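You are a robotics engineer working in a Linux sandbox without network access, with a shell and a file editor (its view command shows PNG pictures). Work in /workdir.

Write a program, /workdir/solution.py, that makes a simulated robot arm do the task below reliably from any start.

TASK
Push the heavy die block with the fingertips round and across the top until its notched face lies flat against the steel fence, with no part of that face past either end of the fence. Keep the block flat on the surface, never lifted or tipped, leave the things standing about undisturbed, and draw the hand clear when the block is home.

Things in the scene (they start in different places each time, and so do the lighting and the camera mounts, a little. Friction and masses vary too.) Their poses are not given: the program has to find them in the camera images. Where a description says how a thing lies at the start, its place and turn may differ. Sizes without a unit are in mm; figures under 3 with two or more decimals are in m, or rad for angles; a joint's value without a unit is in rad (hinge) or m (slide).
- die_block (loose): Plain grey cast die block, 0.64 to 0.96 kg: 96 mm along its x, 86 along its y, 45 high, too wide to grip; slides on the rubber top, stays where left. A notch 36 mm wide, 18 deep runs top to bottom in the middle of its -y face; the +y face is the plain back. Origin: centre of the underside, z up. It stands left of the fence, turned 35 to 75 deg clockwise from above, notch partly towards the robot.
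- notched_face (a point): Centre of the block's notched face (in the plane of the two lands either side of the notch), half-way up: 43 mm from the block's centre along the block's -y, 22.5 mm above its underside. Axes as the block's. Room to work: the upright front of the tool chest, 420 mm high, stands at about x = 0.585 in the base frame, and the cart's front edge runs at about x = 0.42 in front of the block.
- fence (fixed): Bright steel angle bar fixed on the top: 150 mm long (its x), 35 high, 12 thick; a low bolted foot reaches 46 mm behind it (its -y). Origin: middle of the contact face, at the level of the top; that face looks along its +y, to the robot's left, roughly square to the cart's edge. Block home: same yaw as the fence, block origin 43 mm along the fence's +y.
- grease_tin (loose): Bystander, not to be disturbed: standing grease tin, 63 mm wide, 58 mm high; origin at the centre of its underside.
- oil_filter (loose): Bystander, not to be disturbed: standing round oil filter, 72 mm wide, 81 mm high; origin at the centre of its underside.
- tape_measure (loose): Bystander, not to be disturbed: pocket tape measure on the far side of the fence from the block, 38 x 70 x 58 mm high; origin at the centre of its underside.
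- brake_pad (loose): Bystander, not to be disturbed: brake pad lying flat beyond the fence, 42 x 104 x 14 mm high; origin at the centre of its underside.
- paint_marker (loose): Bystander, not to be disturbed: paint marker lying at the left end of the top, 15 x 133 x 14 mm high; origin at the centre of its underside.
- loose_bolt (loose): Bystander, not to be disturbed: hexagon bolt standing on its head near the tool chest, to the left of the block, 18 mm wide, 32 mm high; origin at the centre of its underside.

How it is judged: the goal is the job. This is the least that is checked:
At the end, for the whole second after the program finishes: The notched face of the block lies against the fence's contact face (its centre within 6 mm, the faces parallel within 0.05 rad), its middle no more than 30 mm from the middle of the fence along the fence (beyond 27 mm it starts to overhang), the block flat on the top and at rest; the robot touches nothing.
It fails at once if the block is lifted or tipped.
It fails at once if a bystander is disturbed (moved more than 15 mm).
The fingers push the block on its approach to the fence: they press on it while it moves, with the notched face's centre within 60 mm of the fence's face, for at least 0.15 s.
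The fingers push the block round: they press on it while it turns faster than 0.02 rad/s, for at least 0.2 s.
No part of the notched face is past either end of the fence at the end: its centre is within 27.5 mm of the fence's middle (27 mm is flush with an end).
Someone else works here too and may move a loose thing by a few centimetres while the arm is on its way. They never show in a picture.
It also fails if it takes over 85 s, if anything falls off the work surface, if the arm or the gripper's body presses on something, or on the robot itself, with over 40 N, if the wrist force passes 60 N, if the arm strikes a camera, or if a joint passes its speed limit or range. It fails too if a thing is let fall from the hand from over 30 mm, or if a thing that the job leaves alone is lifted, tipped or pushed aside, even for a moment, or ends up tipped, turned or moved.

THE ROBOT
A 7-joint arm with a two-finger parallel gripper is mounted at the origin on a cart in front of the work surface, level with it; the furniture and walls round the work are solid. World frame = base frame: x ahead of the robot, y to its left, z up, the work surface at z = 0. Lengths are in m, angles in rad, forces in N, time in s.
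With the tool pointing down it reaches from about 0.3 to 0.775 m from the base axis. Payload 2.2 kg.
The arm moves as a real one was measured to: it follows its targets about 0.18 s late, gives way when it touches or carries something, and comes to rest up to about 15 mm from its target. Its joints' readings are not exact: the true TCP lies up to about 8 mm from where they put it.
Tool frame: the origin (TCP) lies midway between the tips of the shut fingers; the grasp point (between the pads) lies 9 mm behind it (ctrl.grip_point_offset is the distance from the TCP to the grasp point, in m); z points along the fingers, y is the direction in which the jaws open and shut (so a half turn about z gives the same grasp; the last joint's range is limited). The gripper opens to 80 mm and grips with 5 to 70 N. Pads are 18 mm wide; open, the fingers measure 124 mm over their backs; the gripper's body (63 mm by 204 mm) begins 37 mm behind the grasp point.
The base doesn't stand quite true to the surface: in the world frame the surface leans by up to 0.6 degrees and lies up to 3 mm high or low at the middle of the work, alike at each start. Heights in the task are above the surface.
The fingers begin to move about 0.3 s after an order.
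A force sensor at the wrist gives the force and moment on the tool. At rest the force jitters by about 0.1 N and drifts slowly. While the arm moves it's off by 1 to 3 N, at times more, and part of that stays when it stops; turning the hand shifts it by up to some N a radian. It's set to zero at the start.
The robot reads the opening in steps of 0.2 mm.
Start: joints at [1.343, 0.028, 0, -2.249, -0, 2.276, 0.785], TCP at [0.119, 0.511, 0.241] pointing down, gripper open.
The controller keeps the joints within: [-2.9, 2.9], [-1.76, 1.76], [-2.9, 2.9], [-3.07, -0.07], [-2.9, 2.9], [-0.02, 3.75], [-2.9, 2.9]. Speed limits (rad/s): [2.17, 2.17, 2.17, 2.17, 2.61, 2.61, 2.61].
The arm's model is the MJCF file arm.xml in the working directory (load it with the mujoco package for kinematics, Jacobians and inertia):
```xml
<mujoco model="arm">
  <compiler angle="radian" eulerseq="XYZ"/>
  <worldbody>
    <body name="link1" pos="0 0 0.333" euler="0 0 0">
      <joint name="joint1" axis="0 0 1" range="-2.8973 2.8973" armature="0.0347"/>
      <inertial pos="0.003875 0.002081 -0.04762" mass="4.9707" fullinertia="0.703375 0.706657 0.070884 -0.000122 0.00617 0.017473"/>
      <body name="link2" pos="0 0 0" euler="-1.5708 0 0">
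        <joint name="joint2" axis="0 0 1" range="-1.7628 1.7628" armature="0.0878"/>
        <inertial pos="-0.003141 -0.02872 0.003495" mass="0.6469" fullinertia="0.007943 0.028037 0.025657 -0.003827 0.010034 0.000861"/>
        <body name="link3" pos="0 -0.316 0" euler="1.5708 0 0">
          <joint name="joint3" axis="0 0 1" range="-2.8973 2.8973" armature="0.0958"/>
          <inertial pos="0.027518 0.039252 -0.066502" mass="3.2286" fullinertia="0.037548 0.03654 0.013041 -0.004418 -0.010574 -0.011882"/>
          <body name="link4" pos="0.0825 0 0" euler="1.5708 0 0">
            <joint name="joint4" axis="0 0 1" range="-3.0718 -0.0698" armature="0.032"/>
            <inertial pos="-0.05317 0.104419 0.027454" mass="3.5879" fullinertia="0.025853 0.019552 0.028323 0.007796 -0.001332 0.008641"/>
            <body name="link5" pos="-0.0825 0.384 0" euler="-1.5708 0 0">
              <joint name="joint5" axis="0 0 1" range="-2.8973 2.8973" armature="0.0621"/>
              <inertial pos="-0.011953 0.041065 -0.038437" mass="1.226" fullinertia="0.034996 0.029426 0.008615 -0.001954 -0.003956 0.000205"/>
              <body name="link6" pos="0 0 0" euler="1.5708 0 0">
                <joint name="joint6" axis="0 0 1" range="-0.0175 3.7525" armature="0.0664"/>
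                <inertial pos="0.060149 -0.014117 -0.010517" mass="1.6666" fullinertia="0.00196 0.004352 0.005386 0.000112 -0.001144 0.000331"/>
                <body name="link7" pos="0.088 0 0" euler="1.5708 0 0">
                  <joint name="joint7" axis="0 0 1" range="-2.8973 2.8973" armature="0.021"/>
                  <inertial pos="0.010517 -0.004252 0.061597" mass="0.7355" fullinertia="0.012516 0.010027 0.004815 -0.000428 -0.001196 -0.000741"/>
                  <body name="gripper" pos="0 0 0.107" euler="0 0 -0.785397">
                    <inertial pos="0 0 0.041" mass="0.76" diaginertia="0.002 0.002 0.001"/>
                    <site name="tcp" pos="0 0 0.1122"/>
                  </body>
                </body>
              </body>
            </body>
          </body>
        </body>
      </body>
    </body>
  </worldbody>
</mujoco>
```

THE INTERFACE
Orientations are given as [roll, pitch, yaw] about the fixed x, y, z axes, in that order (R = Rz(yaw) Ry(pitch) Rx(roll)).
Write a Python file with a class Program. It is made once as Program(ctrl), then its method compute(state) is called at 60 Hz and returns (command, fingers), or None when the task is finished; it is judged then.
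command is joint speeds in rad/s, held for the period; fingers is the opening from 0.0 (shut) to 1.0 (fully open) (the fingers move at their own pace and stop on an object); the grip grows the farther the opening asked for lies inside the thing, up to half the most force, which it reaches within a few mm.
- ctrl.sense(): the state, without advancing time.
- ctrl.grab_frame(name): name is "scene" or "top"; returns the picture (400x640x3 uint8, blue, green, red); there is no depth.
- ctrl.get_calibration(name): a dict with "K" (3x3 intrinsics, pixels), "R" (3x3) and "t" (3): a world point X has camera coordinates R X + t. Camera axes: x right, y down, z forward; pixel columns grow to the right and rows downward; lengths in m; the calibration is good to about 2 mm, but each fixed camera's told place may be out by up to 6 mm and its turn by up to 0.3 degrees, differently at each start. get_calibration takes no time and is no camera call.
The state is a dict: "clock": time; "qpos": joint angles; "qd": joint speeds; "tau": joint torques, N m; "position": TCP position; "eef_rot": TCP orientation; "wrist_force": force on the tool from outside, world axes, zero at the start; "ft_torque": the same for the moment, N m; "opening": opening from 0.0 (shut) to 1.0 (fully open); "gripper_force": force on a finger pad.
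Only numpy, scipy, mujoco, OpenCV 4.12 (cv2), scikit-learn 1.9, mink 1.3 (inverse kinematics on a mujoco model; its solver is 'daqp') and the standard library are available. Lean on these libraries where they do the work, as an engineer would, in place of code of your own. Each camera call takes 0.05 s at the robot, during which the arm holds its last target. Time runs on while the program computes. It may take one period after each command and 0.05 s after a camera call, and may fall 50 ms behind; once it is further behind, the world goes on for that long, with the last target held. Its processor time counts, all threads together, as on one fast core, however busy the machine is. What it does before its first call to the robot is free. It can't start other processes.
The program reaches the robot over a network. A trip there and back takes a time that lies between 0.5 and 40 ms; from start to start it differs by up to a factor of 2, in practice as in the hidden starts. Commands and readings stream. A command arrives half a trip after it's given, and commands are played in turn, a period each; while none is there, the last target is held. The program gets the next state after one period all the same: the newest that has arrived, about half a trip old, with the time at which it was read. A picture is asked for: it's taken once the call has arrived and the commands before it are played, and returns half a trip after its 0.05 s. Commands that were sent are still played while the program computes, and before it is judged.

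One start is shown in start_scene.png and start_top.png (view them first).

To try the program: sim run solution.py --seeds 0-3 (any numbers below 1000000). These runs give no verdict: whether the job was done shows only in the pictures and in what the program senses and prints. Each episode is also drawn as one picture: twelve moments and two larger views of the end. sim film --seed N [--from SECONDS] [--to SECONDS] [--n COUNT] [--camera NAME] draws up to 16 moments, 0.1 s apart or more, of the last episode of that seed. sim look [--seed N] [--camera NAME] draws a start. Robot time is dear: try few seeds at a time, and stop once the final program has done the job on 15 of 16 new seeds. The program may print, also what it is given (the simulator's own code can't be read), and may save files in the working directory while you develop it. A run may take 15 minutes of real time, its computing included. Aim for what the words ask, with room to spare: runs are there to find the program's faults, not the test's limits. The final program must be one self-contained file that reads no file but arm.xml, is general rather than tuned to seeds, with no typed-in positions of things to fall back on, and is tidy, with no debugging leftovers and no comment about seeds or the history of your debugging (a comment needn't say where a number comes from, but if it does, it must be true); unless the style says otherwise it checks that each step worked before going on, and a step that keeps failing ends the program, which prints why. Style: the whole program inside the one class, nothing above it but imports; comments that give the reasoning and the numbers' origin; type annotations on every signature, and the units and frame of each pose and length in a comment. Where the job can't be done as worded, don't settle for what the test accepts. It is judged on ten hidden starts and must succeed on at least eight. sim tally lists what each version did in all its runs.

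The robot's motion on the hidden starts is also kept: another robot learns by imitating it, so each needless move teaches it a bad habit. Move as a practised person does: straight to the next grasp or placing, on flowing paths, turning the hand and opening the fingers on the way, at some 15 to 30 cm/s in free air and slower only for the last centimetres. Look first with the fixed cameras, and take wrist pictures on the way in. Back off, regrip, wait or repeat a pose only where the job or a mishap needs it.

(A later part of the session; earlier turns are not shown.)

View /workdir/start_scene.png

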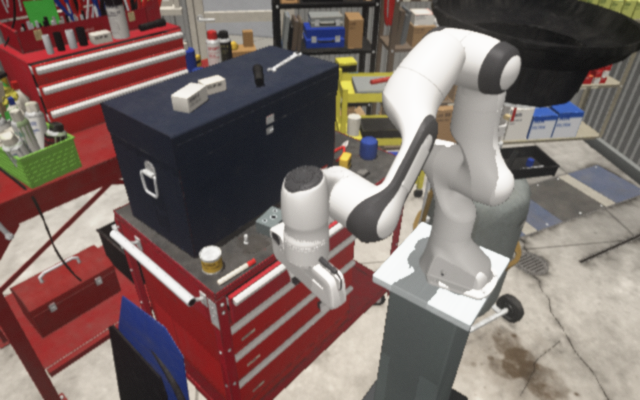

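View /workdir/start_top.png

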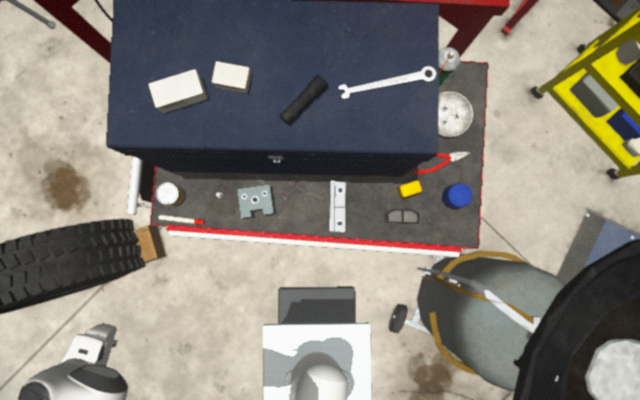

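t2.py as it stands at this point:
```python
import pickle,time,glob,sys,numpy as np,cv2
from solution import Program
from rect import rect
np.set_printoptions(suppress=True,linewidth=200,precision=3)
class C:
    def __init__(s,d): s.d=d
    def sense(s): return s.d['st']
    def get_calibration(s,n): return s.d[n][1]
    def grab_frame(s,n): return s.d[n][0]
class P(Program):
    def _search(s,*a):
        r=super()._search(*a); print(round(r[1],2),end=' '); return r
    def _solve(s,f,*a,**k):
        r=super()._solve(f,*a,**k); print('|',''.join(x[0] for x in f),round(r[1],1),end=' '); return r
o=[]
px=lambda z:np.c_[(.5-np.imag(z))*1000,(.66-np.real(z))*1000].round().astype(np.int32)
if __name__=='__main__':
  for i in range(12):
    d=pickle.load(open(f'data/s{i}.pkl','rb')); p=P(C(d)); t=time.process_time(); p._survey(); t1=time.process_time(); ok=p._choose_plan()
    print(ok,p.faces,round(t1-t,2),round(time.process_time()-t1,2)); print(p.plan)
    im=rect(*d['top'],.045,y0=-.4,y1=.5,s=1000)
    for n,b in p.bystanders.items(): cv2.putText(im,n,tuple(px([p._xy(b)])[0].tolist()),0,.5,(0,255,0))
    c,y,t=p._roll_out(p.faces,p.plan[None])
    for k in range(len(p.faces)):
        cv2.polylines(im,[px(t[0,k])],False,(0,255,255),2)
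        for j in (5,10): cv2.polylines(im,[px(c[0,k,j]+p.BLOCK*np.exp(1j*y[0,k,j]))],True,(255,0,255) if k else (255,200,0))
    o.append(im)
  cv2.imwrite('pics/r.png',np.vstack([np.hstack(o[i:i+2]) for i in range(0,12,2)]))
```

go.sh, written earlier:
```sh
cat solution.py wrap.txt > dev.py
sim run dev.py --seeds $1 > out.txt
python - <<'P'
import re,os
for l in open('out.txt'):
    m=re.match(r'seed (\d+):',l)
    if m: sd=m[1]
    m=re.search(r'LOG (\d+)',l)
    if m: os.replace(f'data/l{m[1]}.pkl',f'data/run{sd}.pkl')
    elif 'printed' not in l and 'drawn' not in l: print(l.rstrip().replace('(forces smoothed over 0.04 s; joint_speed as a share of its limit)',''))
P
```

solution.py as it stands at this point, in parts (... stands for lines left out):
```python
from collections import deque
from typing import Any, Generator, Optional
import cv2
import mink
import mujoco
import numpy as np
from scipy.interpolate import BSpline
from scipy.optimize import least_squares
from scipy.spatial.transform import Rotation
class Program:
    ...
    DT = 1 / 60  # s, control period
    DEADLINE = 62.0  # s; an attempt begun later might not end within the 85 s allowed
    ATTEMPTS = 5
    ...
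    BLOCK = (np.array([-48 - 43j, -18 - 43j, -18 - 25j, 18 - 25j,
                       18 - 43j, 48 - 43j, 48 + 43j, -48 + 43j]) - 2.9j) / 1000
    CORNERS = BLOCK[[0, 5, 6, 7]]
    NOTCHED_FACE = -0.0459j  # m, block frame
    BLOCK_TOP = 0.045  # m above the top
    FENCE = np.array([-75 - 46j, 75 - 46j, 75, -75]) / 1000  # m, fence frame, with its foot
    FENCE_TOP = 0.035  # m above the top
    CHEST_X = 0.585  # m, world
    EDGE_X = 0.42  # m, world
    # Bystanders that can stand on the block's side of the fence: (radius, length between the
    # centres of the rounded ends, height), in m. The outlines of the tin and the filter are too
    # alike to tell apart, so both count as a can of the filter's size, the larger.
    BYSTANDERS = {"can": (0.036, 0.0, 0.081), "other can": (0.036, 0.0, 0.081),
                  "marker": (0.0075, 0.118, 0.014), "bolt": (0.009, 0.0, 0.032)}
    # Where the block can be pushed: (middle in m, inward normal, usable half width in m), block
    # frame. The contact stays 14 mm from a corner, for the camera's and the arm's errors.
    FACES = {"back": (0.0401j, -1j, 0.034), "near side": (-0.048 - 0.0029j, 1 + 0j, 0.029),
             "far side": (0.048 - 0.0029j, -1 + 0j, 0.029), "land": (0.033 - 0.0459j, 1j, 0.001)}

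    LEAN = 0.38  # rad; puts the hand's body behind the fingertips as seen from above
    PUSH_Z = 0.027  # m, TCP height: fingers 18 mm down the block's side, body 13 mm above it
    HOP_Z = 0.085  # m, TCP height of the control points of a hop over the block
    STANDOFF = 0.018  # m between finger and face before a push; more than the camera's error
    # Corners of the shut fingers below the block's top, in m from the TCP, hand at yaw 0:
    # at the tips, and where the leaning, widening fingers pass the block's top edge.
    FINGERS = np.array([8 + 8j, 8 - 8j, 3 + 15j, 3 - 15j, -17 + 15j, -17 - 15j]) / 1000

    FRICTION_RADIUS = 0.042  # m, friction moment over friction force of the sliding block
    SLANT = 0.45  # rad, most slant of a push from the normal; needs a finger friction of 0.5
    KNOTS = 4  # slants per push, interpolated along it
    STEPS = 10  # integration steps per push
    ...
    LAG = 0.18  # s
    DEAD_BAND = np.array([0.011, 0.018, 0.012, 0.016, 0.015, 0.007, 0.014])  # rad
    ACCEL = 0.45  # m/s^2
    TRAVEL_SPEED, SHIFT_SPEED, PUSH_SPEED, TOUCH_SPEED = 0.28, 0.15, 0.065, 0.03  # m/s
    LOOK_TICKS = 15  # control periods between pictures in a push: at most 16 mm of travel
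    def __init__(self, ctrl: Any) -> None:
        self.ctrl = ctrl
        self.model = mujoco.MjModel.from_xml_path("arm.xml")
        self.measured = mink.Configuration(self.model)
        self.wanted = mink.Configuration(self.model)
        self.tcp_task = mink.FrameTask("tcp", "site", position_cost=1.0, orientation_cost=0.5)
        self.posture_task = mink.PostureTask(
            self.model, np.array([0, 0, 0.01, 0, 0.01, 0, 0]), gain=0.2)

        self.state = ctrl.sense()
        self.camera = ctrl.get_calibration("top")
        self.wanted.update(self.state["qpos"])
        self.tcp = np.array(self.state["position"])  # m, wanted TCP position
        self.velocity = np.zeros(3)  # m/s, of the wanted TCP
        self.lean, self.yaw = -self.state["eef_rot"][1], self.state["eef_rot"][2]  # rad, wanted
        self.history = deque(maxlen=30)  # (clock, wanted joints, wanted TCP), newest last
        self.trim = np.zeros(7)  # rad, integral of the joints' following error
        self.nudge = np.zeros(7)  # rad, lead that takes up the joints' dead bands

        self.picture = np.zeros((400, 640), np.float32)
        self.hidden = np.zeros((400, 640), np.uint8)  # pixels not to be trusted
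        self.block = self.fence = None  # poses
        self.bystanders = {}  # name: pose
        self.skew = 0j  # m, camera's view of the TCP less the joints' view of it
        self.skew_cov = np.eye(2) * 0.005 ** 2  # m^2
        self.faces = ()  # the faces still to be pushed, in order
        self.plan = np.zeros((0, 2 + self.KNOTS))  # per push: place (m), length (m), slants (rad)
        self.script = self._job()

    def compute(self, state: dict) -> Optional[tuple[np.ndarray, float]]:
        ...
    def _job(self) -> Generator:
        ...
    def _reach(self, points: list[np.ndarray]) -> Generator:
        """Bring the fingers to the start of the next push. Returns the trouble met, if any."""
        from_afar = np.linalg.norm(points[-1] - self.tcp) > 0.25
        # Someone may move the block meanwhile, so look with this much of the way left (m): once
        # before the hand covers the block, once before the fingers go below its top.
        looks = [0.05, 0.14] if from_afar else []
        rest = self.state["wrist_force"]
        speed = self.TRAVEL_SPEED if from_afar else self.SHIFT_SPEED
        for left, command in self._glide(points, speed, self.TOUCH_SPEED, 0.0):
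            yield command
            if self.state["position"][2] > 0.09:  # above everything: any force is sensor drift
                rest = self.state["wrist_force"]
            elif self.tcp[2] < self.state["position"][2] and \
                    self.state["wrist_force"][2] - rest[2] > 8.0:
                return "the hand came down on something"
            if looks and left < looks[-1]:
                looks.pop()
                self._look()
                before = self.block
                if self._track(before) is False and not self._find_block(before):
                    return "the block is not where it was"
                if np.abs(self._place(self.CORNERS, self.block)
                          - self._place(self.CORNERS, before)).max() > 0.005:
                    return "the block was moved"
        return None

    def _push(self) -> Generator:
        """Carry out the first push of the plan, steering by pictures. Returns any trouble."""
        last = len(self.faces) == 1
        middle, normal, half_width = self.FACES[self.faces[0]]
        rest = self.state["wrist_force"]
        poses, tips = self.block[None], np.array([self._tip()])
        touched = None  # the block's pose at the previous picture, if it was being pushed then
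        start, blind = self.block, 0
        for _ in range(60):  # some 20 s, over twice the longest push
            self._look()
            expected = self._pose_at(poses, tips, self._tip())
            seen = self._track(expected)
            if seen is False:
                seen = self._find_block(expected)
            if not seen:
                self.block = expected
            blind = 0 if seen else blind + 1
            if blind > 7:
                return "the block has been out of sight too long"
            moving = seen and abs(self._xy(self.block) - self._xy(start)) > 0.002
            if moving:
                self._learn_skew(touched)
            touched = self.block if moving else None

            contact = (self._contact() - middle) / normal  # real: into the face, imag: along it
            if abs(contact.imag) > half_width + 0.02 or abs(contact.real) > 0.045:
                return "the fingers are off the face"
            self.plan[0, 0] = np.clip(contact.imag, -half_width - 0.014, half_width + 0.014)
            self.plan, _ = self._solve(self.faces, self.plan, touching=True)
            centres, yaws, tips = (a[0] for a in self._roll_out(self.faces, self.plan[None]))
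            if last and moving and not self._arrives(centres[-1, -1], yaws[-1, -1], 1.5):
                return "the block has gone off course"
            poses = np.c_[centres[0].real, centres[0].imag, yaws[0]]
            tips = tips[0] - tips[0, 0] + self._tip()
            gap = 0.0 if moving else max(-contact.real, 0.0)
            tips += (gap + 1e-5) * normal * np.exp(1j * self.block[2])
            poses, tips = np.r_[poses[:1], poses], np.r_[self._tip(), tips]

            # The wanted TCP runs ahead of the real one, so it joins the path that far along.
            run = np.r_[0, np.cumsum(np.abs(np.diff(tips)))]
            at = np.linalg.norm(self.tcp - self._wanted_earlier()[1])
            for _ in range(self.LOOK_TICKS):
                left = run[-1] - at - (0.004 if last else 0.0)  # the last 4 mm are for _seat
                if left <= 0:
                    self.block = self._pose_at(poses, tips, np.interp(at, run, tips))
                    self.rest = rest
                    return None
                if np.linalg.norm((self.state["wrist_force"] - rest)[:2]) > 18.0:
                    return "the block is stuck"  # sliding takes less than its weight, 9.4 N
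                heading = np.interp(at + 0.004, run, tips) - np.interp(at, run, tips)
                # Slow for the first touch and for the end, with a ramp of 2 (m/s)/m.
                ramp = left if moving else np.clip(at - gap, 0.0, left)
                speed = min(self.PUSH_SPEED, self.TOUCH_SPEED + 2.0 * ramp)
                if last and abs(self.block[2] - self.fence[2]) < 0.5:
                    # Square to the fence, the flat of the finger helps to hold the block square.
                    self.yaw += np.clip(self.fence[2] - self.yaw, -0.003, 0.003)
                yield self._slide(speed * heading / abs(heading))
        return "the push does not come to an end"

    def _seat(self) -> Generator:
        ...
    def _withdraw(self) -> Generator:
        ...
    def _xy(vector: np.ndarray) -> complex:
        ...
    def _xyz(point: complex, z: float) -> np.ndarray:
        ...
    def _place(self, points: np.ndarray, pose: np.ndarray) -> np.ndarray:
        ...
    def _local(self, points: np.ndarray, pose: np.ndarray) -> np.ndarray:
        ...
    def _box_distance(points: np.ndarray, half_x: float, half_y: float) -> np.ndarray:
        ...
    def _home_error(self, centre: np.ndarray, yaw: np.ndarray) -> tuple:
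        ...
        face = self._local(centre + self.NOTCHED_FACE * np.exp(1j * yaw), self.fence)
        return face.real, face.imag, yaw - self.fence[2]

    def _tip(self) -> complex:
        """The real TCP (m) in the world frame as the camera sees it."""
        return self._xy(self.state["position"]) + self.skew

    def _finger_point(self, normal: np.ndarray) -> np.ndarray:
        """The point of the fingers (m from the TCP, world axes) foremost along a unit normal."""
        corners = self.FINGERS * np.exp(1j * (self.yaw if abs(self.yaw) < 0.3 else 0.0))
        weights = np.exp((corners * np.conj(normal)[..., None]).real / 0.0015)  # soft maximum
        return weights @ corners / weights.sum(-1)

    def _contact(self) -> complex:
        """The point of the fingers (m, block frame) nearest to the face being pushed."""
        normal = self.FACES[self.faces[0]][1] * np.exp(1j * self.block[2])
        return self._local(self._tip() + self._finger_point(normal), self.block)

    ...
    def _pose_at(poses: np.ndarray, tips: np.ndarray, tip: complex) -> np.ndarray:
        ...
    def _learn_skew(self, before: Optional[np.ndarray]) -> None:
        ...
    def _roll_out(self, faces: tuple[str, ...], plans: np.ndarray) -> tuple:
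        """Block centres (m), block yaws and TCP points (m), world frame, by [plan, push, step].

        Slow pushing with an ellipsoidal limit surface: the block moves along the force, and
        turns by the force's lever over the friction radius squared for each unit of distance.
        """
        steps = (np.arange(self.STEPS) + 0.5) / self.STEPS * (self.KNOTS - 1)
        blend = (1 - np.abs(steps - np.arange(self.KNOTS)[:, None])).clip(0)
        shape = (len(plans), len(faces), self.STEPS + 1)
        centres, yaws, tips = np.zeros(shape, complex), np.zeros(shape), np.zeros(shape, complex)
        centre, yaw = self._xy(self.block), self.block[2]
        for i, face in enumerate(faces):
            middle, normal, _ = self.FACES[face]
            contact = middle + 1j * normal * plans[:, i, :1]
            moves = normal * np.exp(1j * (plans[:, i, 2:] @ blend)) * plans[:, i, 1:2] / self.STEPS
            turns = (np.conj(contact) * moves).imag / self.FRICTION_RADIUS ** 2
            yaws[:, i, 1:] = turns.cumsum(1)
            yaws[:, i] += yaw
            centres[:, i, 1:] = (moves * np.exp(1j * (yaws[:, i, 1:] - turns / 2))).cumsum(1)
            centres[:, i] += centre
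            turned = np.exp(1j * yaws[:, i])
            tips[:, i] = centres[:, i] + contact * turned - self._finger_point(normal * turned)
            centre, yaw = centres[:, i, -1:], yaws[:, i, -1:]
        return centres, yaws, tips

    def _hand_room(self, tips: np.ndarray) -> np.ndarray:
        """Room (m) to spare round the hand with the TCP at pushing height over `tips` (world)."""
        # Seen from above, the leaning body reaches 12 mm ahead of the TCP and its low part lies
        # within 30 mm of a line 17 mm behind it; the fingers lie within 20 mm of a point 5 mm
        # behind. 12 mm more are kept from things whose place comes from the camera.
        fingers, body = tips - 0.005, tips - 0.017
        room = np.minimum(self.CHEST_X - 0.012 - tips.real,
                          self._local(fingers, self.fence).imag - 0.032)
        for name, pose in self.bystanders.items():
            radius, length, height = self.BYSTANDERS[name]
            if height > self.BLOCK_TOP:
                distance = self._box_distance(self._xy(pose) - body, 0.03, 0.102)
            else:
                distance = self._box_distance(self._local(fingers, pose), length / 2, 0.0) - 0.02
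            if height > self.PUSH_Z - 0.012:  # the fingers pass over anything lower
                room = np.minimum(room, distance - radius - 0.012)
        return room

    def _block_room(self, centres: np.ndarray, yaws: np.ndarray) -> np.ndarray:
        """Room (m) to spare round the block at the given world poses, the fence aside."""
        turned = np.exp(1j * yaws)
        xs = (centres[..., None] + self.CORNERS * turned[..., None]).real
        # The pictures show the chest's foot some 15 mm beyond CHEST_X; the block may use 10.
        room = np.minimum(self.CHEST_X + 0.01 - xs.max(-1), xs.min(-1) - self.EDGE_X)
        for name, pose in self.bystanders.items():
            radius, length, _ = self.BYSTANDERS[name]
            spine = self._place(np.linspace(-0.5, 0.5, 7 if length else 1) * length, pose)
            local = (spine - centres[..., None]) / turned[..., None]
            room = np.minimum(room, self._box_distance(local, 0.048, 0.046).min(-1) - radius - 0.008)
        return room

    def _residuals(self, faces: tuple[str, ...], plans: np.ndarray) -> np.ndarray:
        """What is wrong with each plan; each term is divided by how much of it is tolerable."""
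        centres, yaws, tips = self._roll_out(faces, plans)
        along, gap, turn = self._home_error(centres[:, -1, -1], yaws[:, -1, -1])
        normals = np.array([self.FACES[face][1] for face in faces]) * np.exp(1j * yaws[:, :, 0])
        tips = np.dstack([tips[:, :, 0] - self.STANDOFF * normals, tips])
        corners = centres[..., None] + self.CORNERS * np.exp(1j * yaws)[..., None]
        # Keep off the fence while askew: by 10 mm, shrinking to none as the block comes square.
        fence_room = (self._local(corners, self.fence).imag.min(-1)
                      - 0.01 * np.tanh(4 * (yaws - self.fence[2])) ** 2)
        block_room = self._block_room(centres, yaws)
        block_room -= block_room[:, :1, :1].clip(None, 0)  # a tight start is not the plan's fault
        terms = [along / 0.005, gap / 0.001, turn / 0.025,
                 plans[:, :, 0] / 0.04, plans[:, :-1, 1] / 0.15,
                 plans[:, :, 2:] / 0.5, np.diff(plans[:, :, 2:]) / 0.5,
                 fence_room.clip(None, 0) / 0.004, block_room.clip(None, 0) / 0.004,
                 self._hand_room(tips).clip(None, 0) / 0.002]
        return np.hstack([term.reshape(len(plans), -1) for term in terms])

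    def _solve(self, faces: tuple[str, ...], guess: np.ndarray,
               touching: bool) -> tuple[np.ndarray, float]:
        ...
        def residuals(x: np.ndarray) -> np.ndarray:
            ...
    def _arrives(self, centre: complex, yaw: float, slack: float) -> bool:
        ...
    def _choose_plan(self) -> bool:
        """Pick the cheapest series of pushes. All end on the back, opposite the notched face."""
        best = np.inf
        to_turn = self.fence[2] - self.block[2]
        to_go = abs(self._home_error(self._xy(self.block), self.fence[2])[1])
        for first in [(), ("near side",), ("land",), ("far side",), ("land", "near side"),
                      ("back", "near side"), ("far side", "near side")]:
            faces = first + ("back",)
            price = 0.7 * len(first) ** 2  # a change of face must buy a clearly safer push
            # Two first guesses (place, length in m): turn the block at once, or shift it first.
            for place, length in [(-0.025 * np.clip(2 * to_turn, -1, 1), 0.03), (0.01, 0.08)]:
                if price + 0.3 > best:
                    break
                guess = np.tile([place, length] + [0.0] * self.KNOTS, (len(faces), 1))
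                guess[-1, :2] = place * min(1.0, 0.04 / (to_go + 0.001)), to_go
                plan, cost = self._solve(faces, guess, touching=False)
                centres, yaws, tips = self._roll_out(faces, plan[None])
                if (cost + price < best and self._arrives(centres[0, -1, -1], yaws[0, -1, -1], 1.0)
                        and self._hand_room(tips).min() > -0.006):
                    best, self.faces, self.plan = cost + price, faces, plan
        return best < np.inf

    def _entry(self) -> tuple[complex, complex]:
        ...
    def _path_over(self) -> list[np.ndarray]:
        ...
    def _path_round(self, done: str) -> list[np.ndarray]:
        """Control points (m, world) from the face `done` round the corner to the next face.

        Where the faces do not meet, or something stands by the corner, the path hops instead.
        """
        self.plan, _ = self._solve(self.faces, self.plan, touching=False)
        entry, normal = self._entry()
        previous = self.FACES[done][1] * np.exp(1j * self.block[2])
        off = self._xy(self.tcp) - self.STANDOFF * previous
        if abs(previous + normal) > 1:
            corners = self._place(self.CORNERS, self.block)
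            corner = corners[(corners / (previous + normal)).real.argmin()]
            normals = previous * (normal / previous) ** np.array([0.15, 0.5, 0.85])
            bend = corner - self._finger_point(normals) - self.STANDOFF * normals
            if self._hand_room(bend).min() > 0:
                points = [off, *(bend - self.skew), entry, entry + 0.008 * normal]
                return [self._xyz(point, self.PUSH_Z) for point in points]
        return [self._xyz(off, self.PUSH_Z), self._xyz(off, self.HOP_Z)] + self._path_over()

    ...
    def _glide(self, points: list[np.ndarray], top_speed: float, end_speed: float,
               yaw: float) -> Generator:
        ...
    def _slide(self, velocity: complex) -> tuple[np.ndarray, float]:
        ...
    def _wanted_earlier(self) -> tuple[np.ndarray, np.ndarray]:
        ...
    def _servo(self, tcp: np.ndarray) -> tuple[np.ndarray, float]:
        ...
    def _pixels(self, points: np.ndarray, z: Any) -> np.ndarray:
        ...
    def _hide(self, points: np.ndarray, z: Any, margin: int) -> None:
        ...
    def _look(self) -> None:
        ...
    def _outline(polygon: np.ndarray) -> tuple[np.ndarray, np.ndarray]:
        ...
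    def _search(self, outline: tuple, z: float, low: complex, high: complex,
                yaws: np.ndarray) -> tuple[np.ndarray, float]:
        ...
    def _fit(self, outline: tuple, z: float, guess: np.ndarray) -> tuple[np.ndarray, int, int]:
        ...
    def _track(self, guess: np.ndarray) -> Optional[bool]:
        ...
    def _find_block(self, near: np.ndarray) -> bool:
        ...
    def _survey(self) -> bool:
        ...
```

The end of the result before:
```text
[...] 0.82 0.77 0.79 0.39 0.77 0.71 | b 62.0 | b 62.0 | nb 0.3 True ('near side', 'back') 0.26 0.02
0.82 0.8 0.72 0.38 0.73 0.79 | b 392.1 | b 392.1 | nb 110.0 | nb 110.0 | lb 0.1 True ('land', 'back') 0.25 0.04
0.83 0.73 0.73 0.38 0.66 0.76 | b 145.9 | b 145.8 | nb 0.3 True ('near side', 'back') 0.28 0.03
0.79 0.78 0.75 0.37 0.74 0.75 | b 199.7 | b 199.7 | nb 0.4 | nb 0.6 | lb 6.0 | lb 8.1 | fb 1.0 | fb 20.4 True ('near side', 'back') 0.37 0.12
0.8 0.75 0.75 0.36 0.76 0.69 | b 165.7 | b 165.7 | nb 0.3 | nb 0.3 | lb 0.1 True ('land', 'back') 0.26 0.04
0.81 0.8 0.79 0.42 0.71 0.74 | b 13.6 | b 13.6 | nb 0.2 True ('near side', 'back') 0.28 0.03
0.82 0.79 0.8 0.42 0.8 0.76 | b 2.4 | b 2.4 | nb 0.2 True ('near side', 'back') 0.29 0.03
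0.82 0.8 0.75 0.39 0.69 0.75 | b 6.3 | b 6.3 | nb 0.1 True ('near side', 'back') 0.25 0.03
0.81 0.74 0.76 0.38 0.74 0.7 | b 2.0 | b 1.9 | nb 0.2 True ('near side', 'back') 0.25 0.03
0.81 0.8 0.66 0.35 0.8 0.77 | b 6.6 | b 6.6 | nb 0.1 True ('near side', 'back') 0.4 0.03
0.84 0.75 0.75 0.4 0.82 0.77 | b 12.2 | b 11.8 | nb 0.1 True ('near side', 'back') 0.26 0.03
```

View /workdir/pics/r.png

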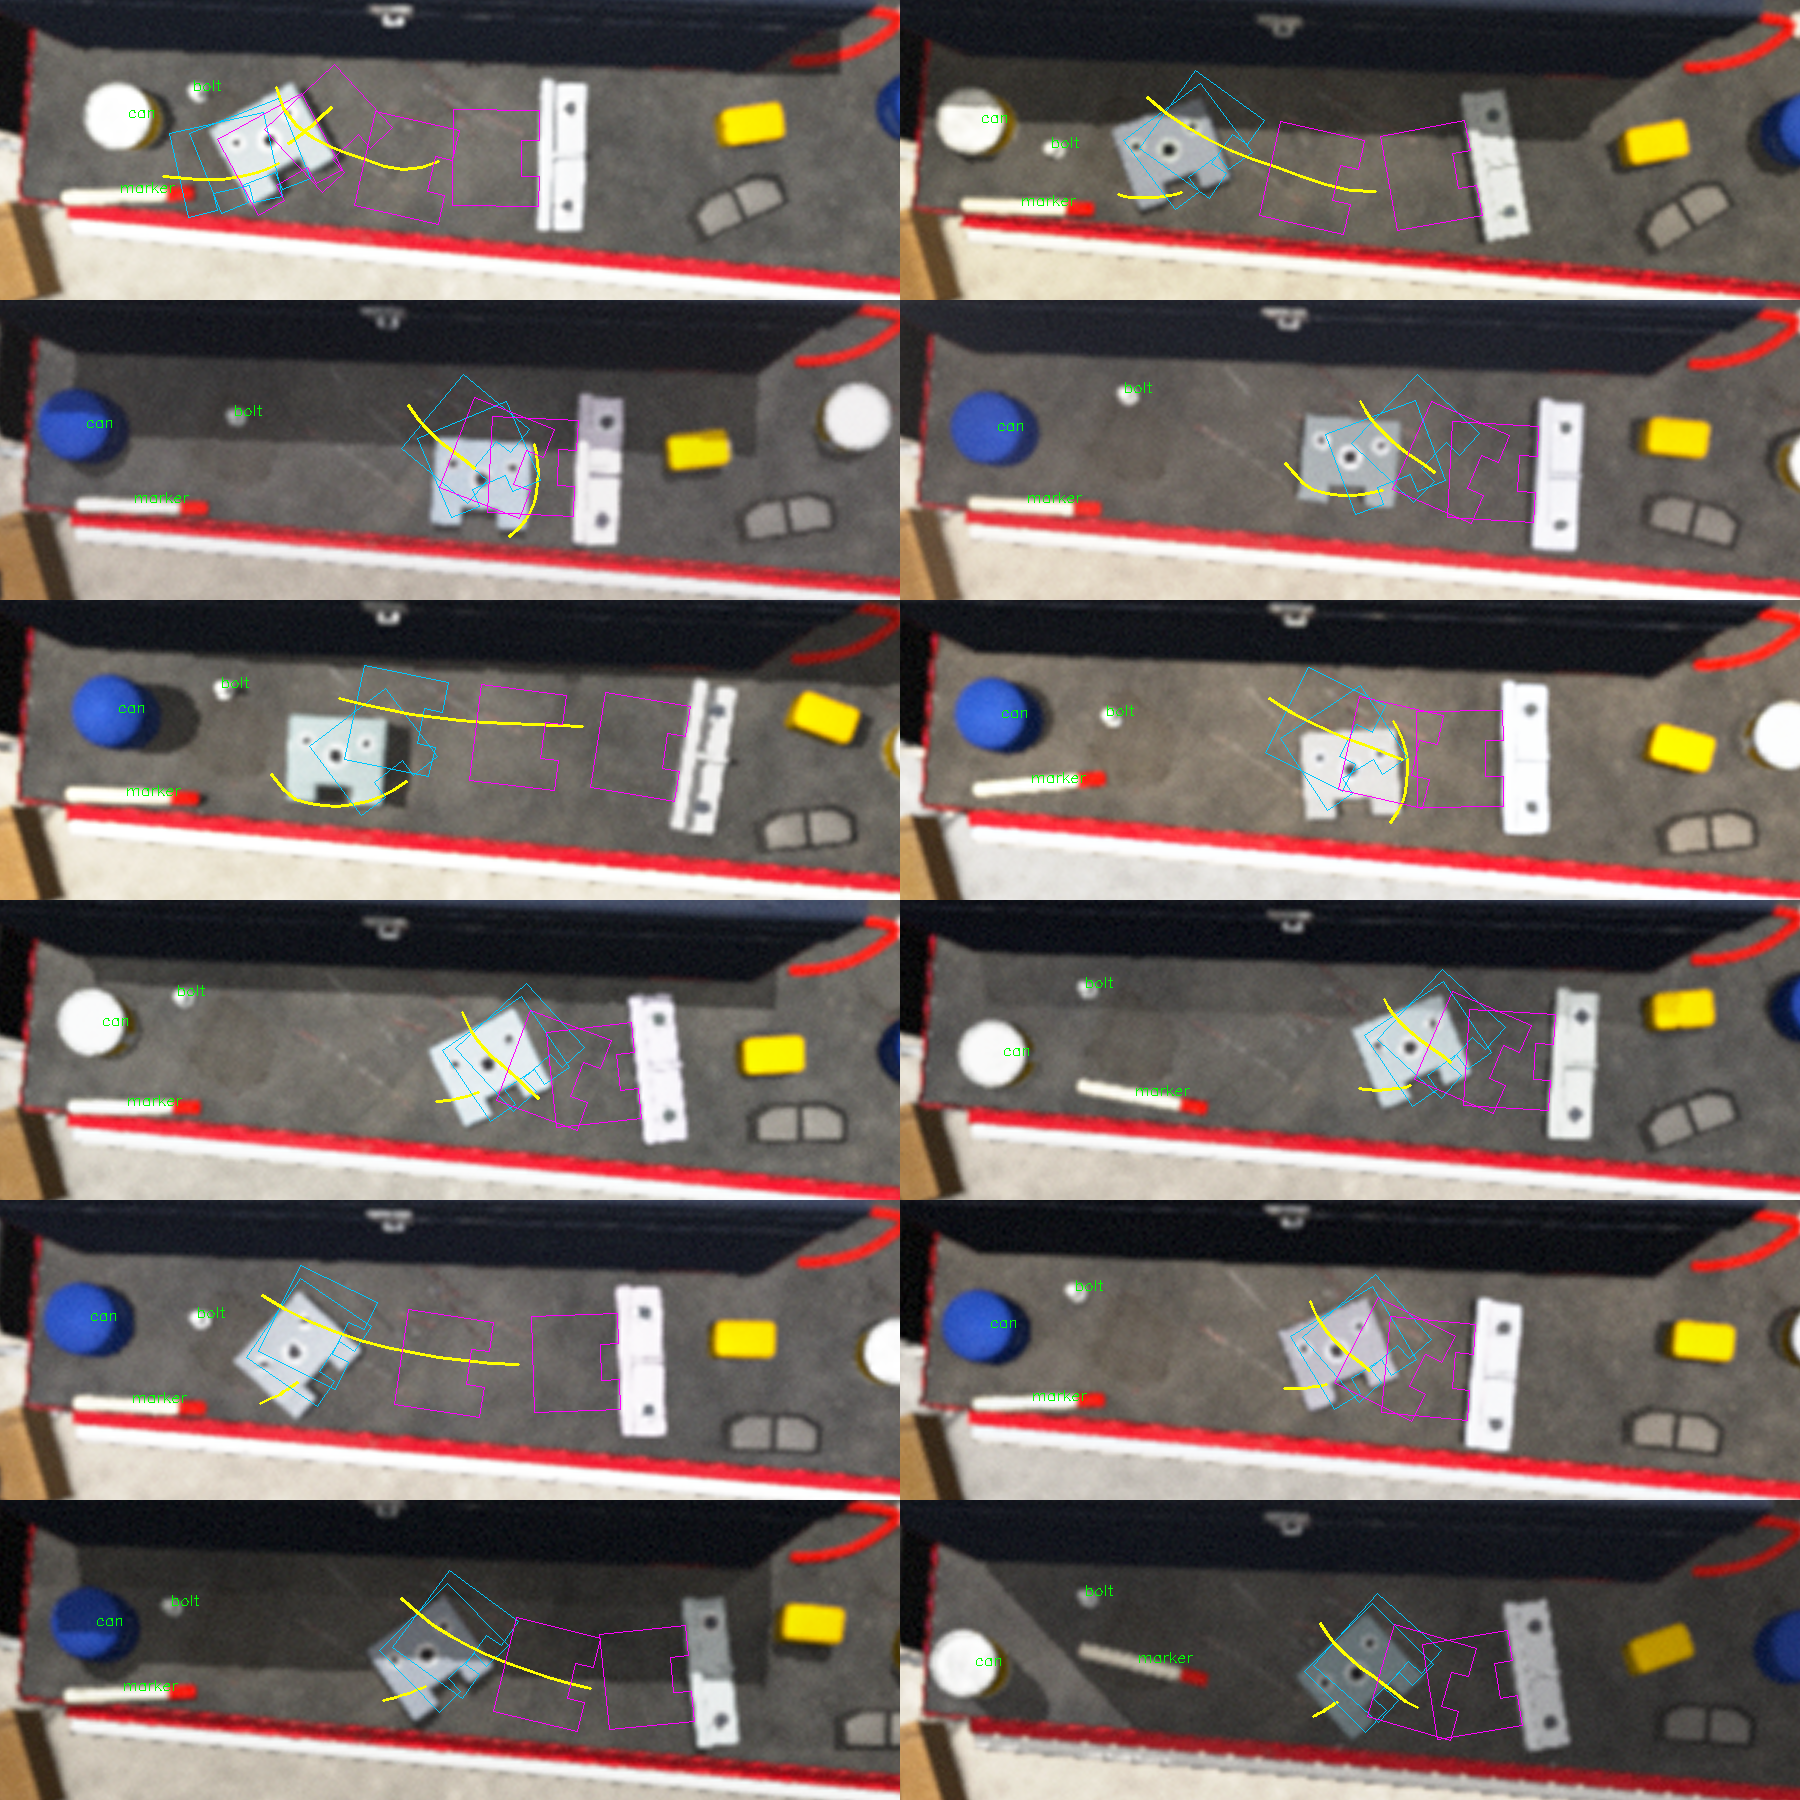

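```bash
cd /workdir; cat > ed.py <<'E'
s=open('solution.py').read()
def rep(a,b,n=1):
    global s
    assert s.count(a)==n,(s.count(a),a)
    s=s.replace(a,b); open('solution.py','w').write(s)
def between(a,b,new):
    i=s.index(a); rep(s[i:s.index(b,i)],new)
E
python - <<'E'
from ed import *
between("    # Where the block can be pushed","    LEAN =",'''    # Where the block can be pushed: (middle in m, inward normal, usable half width in m), block
    # frame. The contact stays 14 mm from a corner, for the camera's and the arm's errors.
    FACES = {"back": (0.0401j, -1j, 0.034), "near side": (-0.048 - 0.0029j, 1 + 0j, 0.029),
             "far side": (0.048 - 0.0029j, -1 + 0j, 0.029), "land": (0.033 - 0.0459j, 1j, 0.001)}
    FACES["crowded side"] = FACES["near side"]
    # World yaw (rad) of the hand for each face. It lies along the chest, but where a can crowds
    # the near side, the hand's left end is swung 35 mm towards the robot.
    HAND_YAWS = dict.fromkeys(FACES, 0.0) | {"crowded side": 0.35}

''')
rep("        self.faces = ()  #","        self.hand_yaws = dict(self.HAND_YAWS)\n        self.rest = np.zeros(3)  # N, wrist force read before the current push\n        self.faces = ()  #")
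rep('''        rest = self.state["wrist_force"]
        poses''','''        self.rest = self.state["wrist_force"]
        poses''')
rep("                    self.rest = rest\n","")
rep('''(self.state["wrist_force"] - rest)[:2]''','''(self.state["wrist_force"] - self.rest)[:2]''')
rep("self._glide(points, speed, self.TOUCH_SPEED, 0.0):","self._glide(points, speed, self.TOUCH_SPEED, yaw):")
rep("        speed = self.TRAVEL_SPEED if","        yaw = self.hand_yaws[self.faces[0]]\n        speed = self.TRAVEL_SPEED if")
rep("-0.003, 0.003)\n","-0.003, 0.003)\n                    self.hand_yaws[\"back\"] = self.yaw\n")
rep("def _finger_point(self, normal","def _finger_point(self, face: str, normal")
rep("(self.yaw if abs(self.yaw) < 0.3 else 0.0)","self.hand_yaws[face]")
rep("self._finger_point(normal), self","self._finger_point(self.faces[0], normal), self")
rep("tips[:, i] = centres[:, i] + contact * turned - self._finger_point(normal * turned)","tips[:, i] = (centres[:, i] + contact * turned\n                          - self._finger_point(face, normal * turned))")
rep("self._finger_point(normals)","self._finger_point(done, normals)")
rep("def _hand_room(self, tips: np.ndarray)","def _hand_room(self, faces: tuple[str, ...], tips: np.ndarray)")
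rep('''        """Room (m) to spare round the hand with the TCP at pushing height over `tips` (world)."""''','''        """Room (m) to spare round the hand for TCP points (m, world) by [plan, push, step]."""''')
rep("        fingers, body = tips - 0.005, tips - 0.017\n","        ahead = np.exp([[1j * self.hand_yaws[face]] for face in faces])\n        fingers, body = tips - 0.005 * ahead, tips - 0.017 * ahead\n")
rep("self.CHEST_X - 0.012 - tips.real,","self.CHEST_X - 0.012 - 0.102 * np.abs(ahead.imag) - tips.real,")
rep("self._xy(pose) - body, 0.03","(self._xy(pose) - body) / ahead, 0.03")
rep("self._hand_room(tips).clip","self._hand_room(faces, tips).clip")
rep("self._hand_room(bend)","self._hand_room((done, self.faces[0]), bend)")
rep('''        block_room = self._block_room(centres, yaws)
        block_room -= block_room[:, :1, :1].clip(None, 0)  # a tight start is not the plan's fault
''','''        block_room = self._block_room(centres, yaws)
''')
rep('''.min(-1) - radius - 0.008)
        return room''','''.min(-1) - radius - 0.008)
        return room - room[:, :1, :1].clip(None, 0)  # a tight start is not the plan's fault''')
rep('''                if (cost + price < best and self._arrives(centres[0, -1, -1], yaws[0, -1, -1], 1.0)
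                        and self._hand_room(tips).min() > -0.006):''','''                room = np.minimum(self._hand_room(faces, tips), self._block_room(centres, yaws))
                if (cost + price < best and room.min() > -0.006
                        and self._arrives(centres[0, -1, -1], yaws[0, -1, -1], 1.0)):''')
between("        for first in [()","            faces = first",'''        for first in [(), ("near side",), ("land",), ("crowded side",), ("far side",),
                      ("land", "near side"), ("back", "near side"), ("far side", "near side")]:
''')
rep("        best = np.inf\n","        best, self.hand_yaws = np.inf, dict(self.HAND_YAWS)\n")
rep("if price + 0.3 > best:","if price + 0.7 > best:  # nothing worth having is left to gain")
E
python t2.py | head -4; bash go.sh 0-2; python an.py 0 1 2
```

View /workdir/pics/r.png

```text
0.81 0.81 0.78 0.38 0.72 0.75 | b 1012.2 | b 1011.9 | nb 177.8 | nb 77.2 | lb 1084.3 | lb 895.5 | cb 148.0 | cb 49.5 | fb 189.5 | fb 188.3 | lnb 246.1 | lnb 517.0 | bnb 141.5 | bnb 141.0 | fnb 44.6 | fnb 34.5 False () 0.23 0.2
[]
0.82 0.77 0.79 0.39 0.77 0.71 | b 62.0 | b 62.0 | nb 0.3 True ('near side', 'back') 0.22 0.02
[[-0.024  0.036 -0.065 -0.084 -0.089 -0.072]
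seed 0: ran (1.73 s, 0.38 s of it while the program computed)
  peaks : {'wrist_N': 0.03, 'joint_speed': 0.0}
    Stopped: no pushes found that bring the block home clear of everything.
seed 1: ran (28.66 s, 0.57 s of it while the program computed)
  peaks : {'wrist_N': 28.15, 'joint_speed': 0.74}
    Drawing back to look: the block has gone off course.
    Block is +11.7 mm along the fence, +83.8 mm off it and turned +0.143 rad.
    Block is +23.5 mm along the fence, -1.8 mm off it and turned +0.000 rad.
    Block is -5.1 mm along the fence, -1.7 mm off it and turned -0.006 rad.
    Done: the block is home.
seed 2: ran (22.84 s, 0.66 s of it while the program computed)
  peaks : {'wrist_N': 19.73, 'joint_speed': 0.72}; upsets: ['die_block was moved 19 mm at 2.4 s']
    The block was moved: planning again.
    Drawing back to look: the fingers are off the face.
    Block is -68.6 mm along the fence, +277.9 mm off it and turned -0.786 rad.
    Block is -7.8 mm along the fence, -1.6 mm off it and turned +0.002 rad.
    Done: the block is home.
3 run
seed 0 fence [505.1 -39.1  -1.7]
 0.05          b[519.1 229.9 -60.1] d[-0.9 -1.0 -0.5] 122/122* sk[0.0 0.0] tcp[118.5 511.0 239.4] e[0.0 0.0 0.0] F[-0.0 -0.0  0.0] pl[]
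Traceback (most recent call last):
  File "/workdir/an.py", line 14, in <module>
    f=F[k]; b=f['block']; S=1250; im=f['im'].copy(); im[f['hid']>0,2]=im[f['hid']>0,2]//2
      ~^^^
IndexError: list index out of range
```

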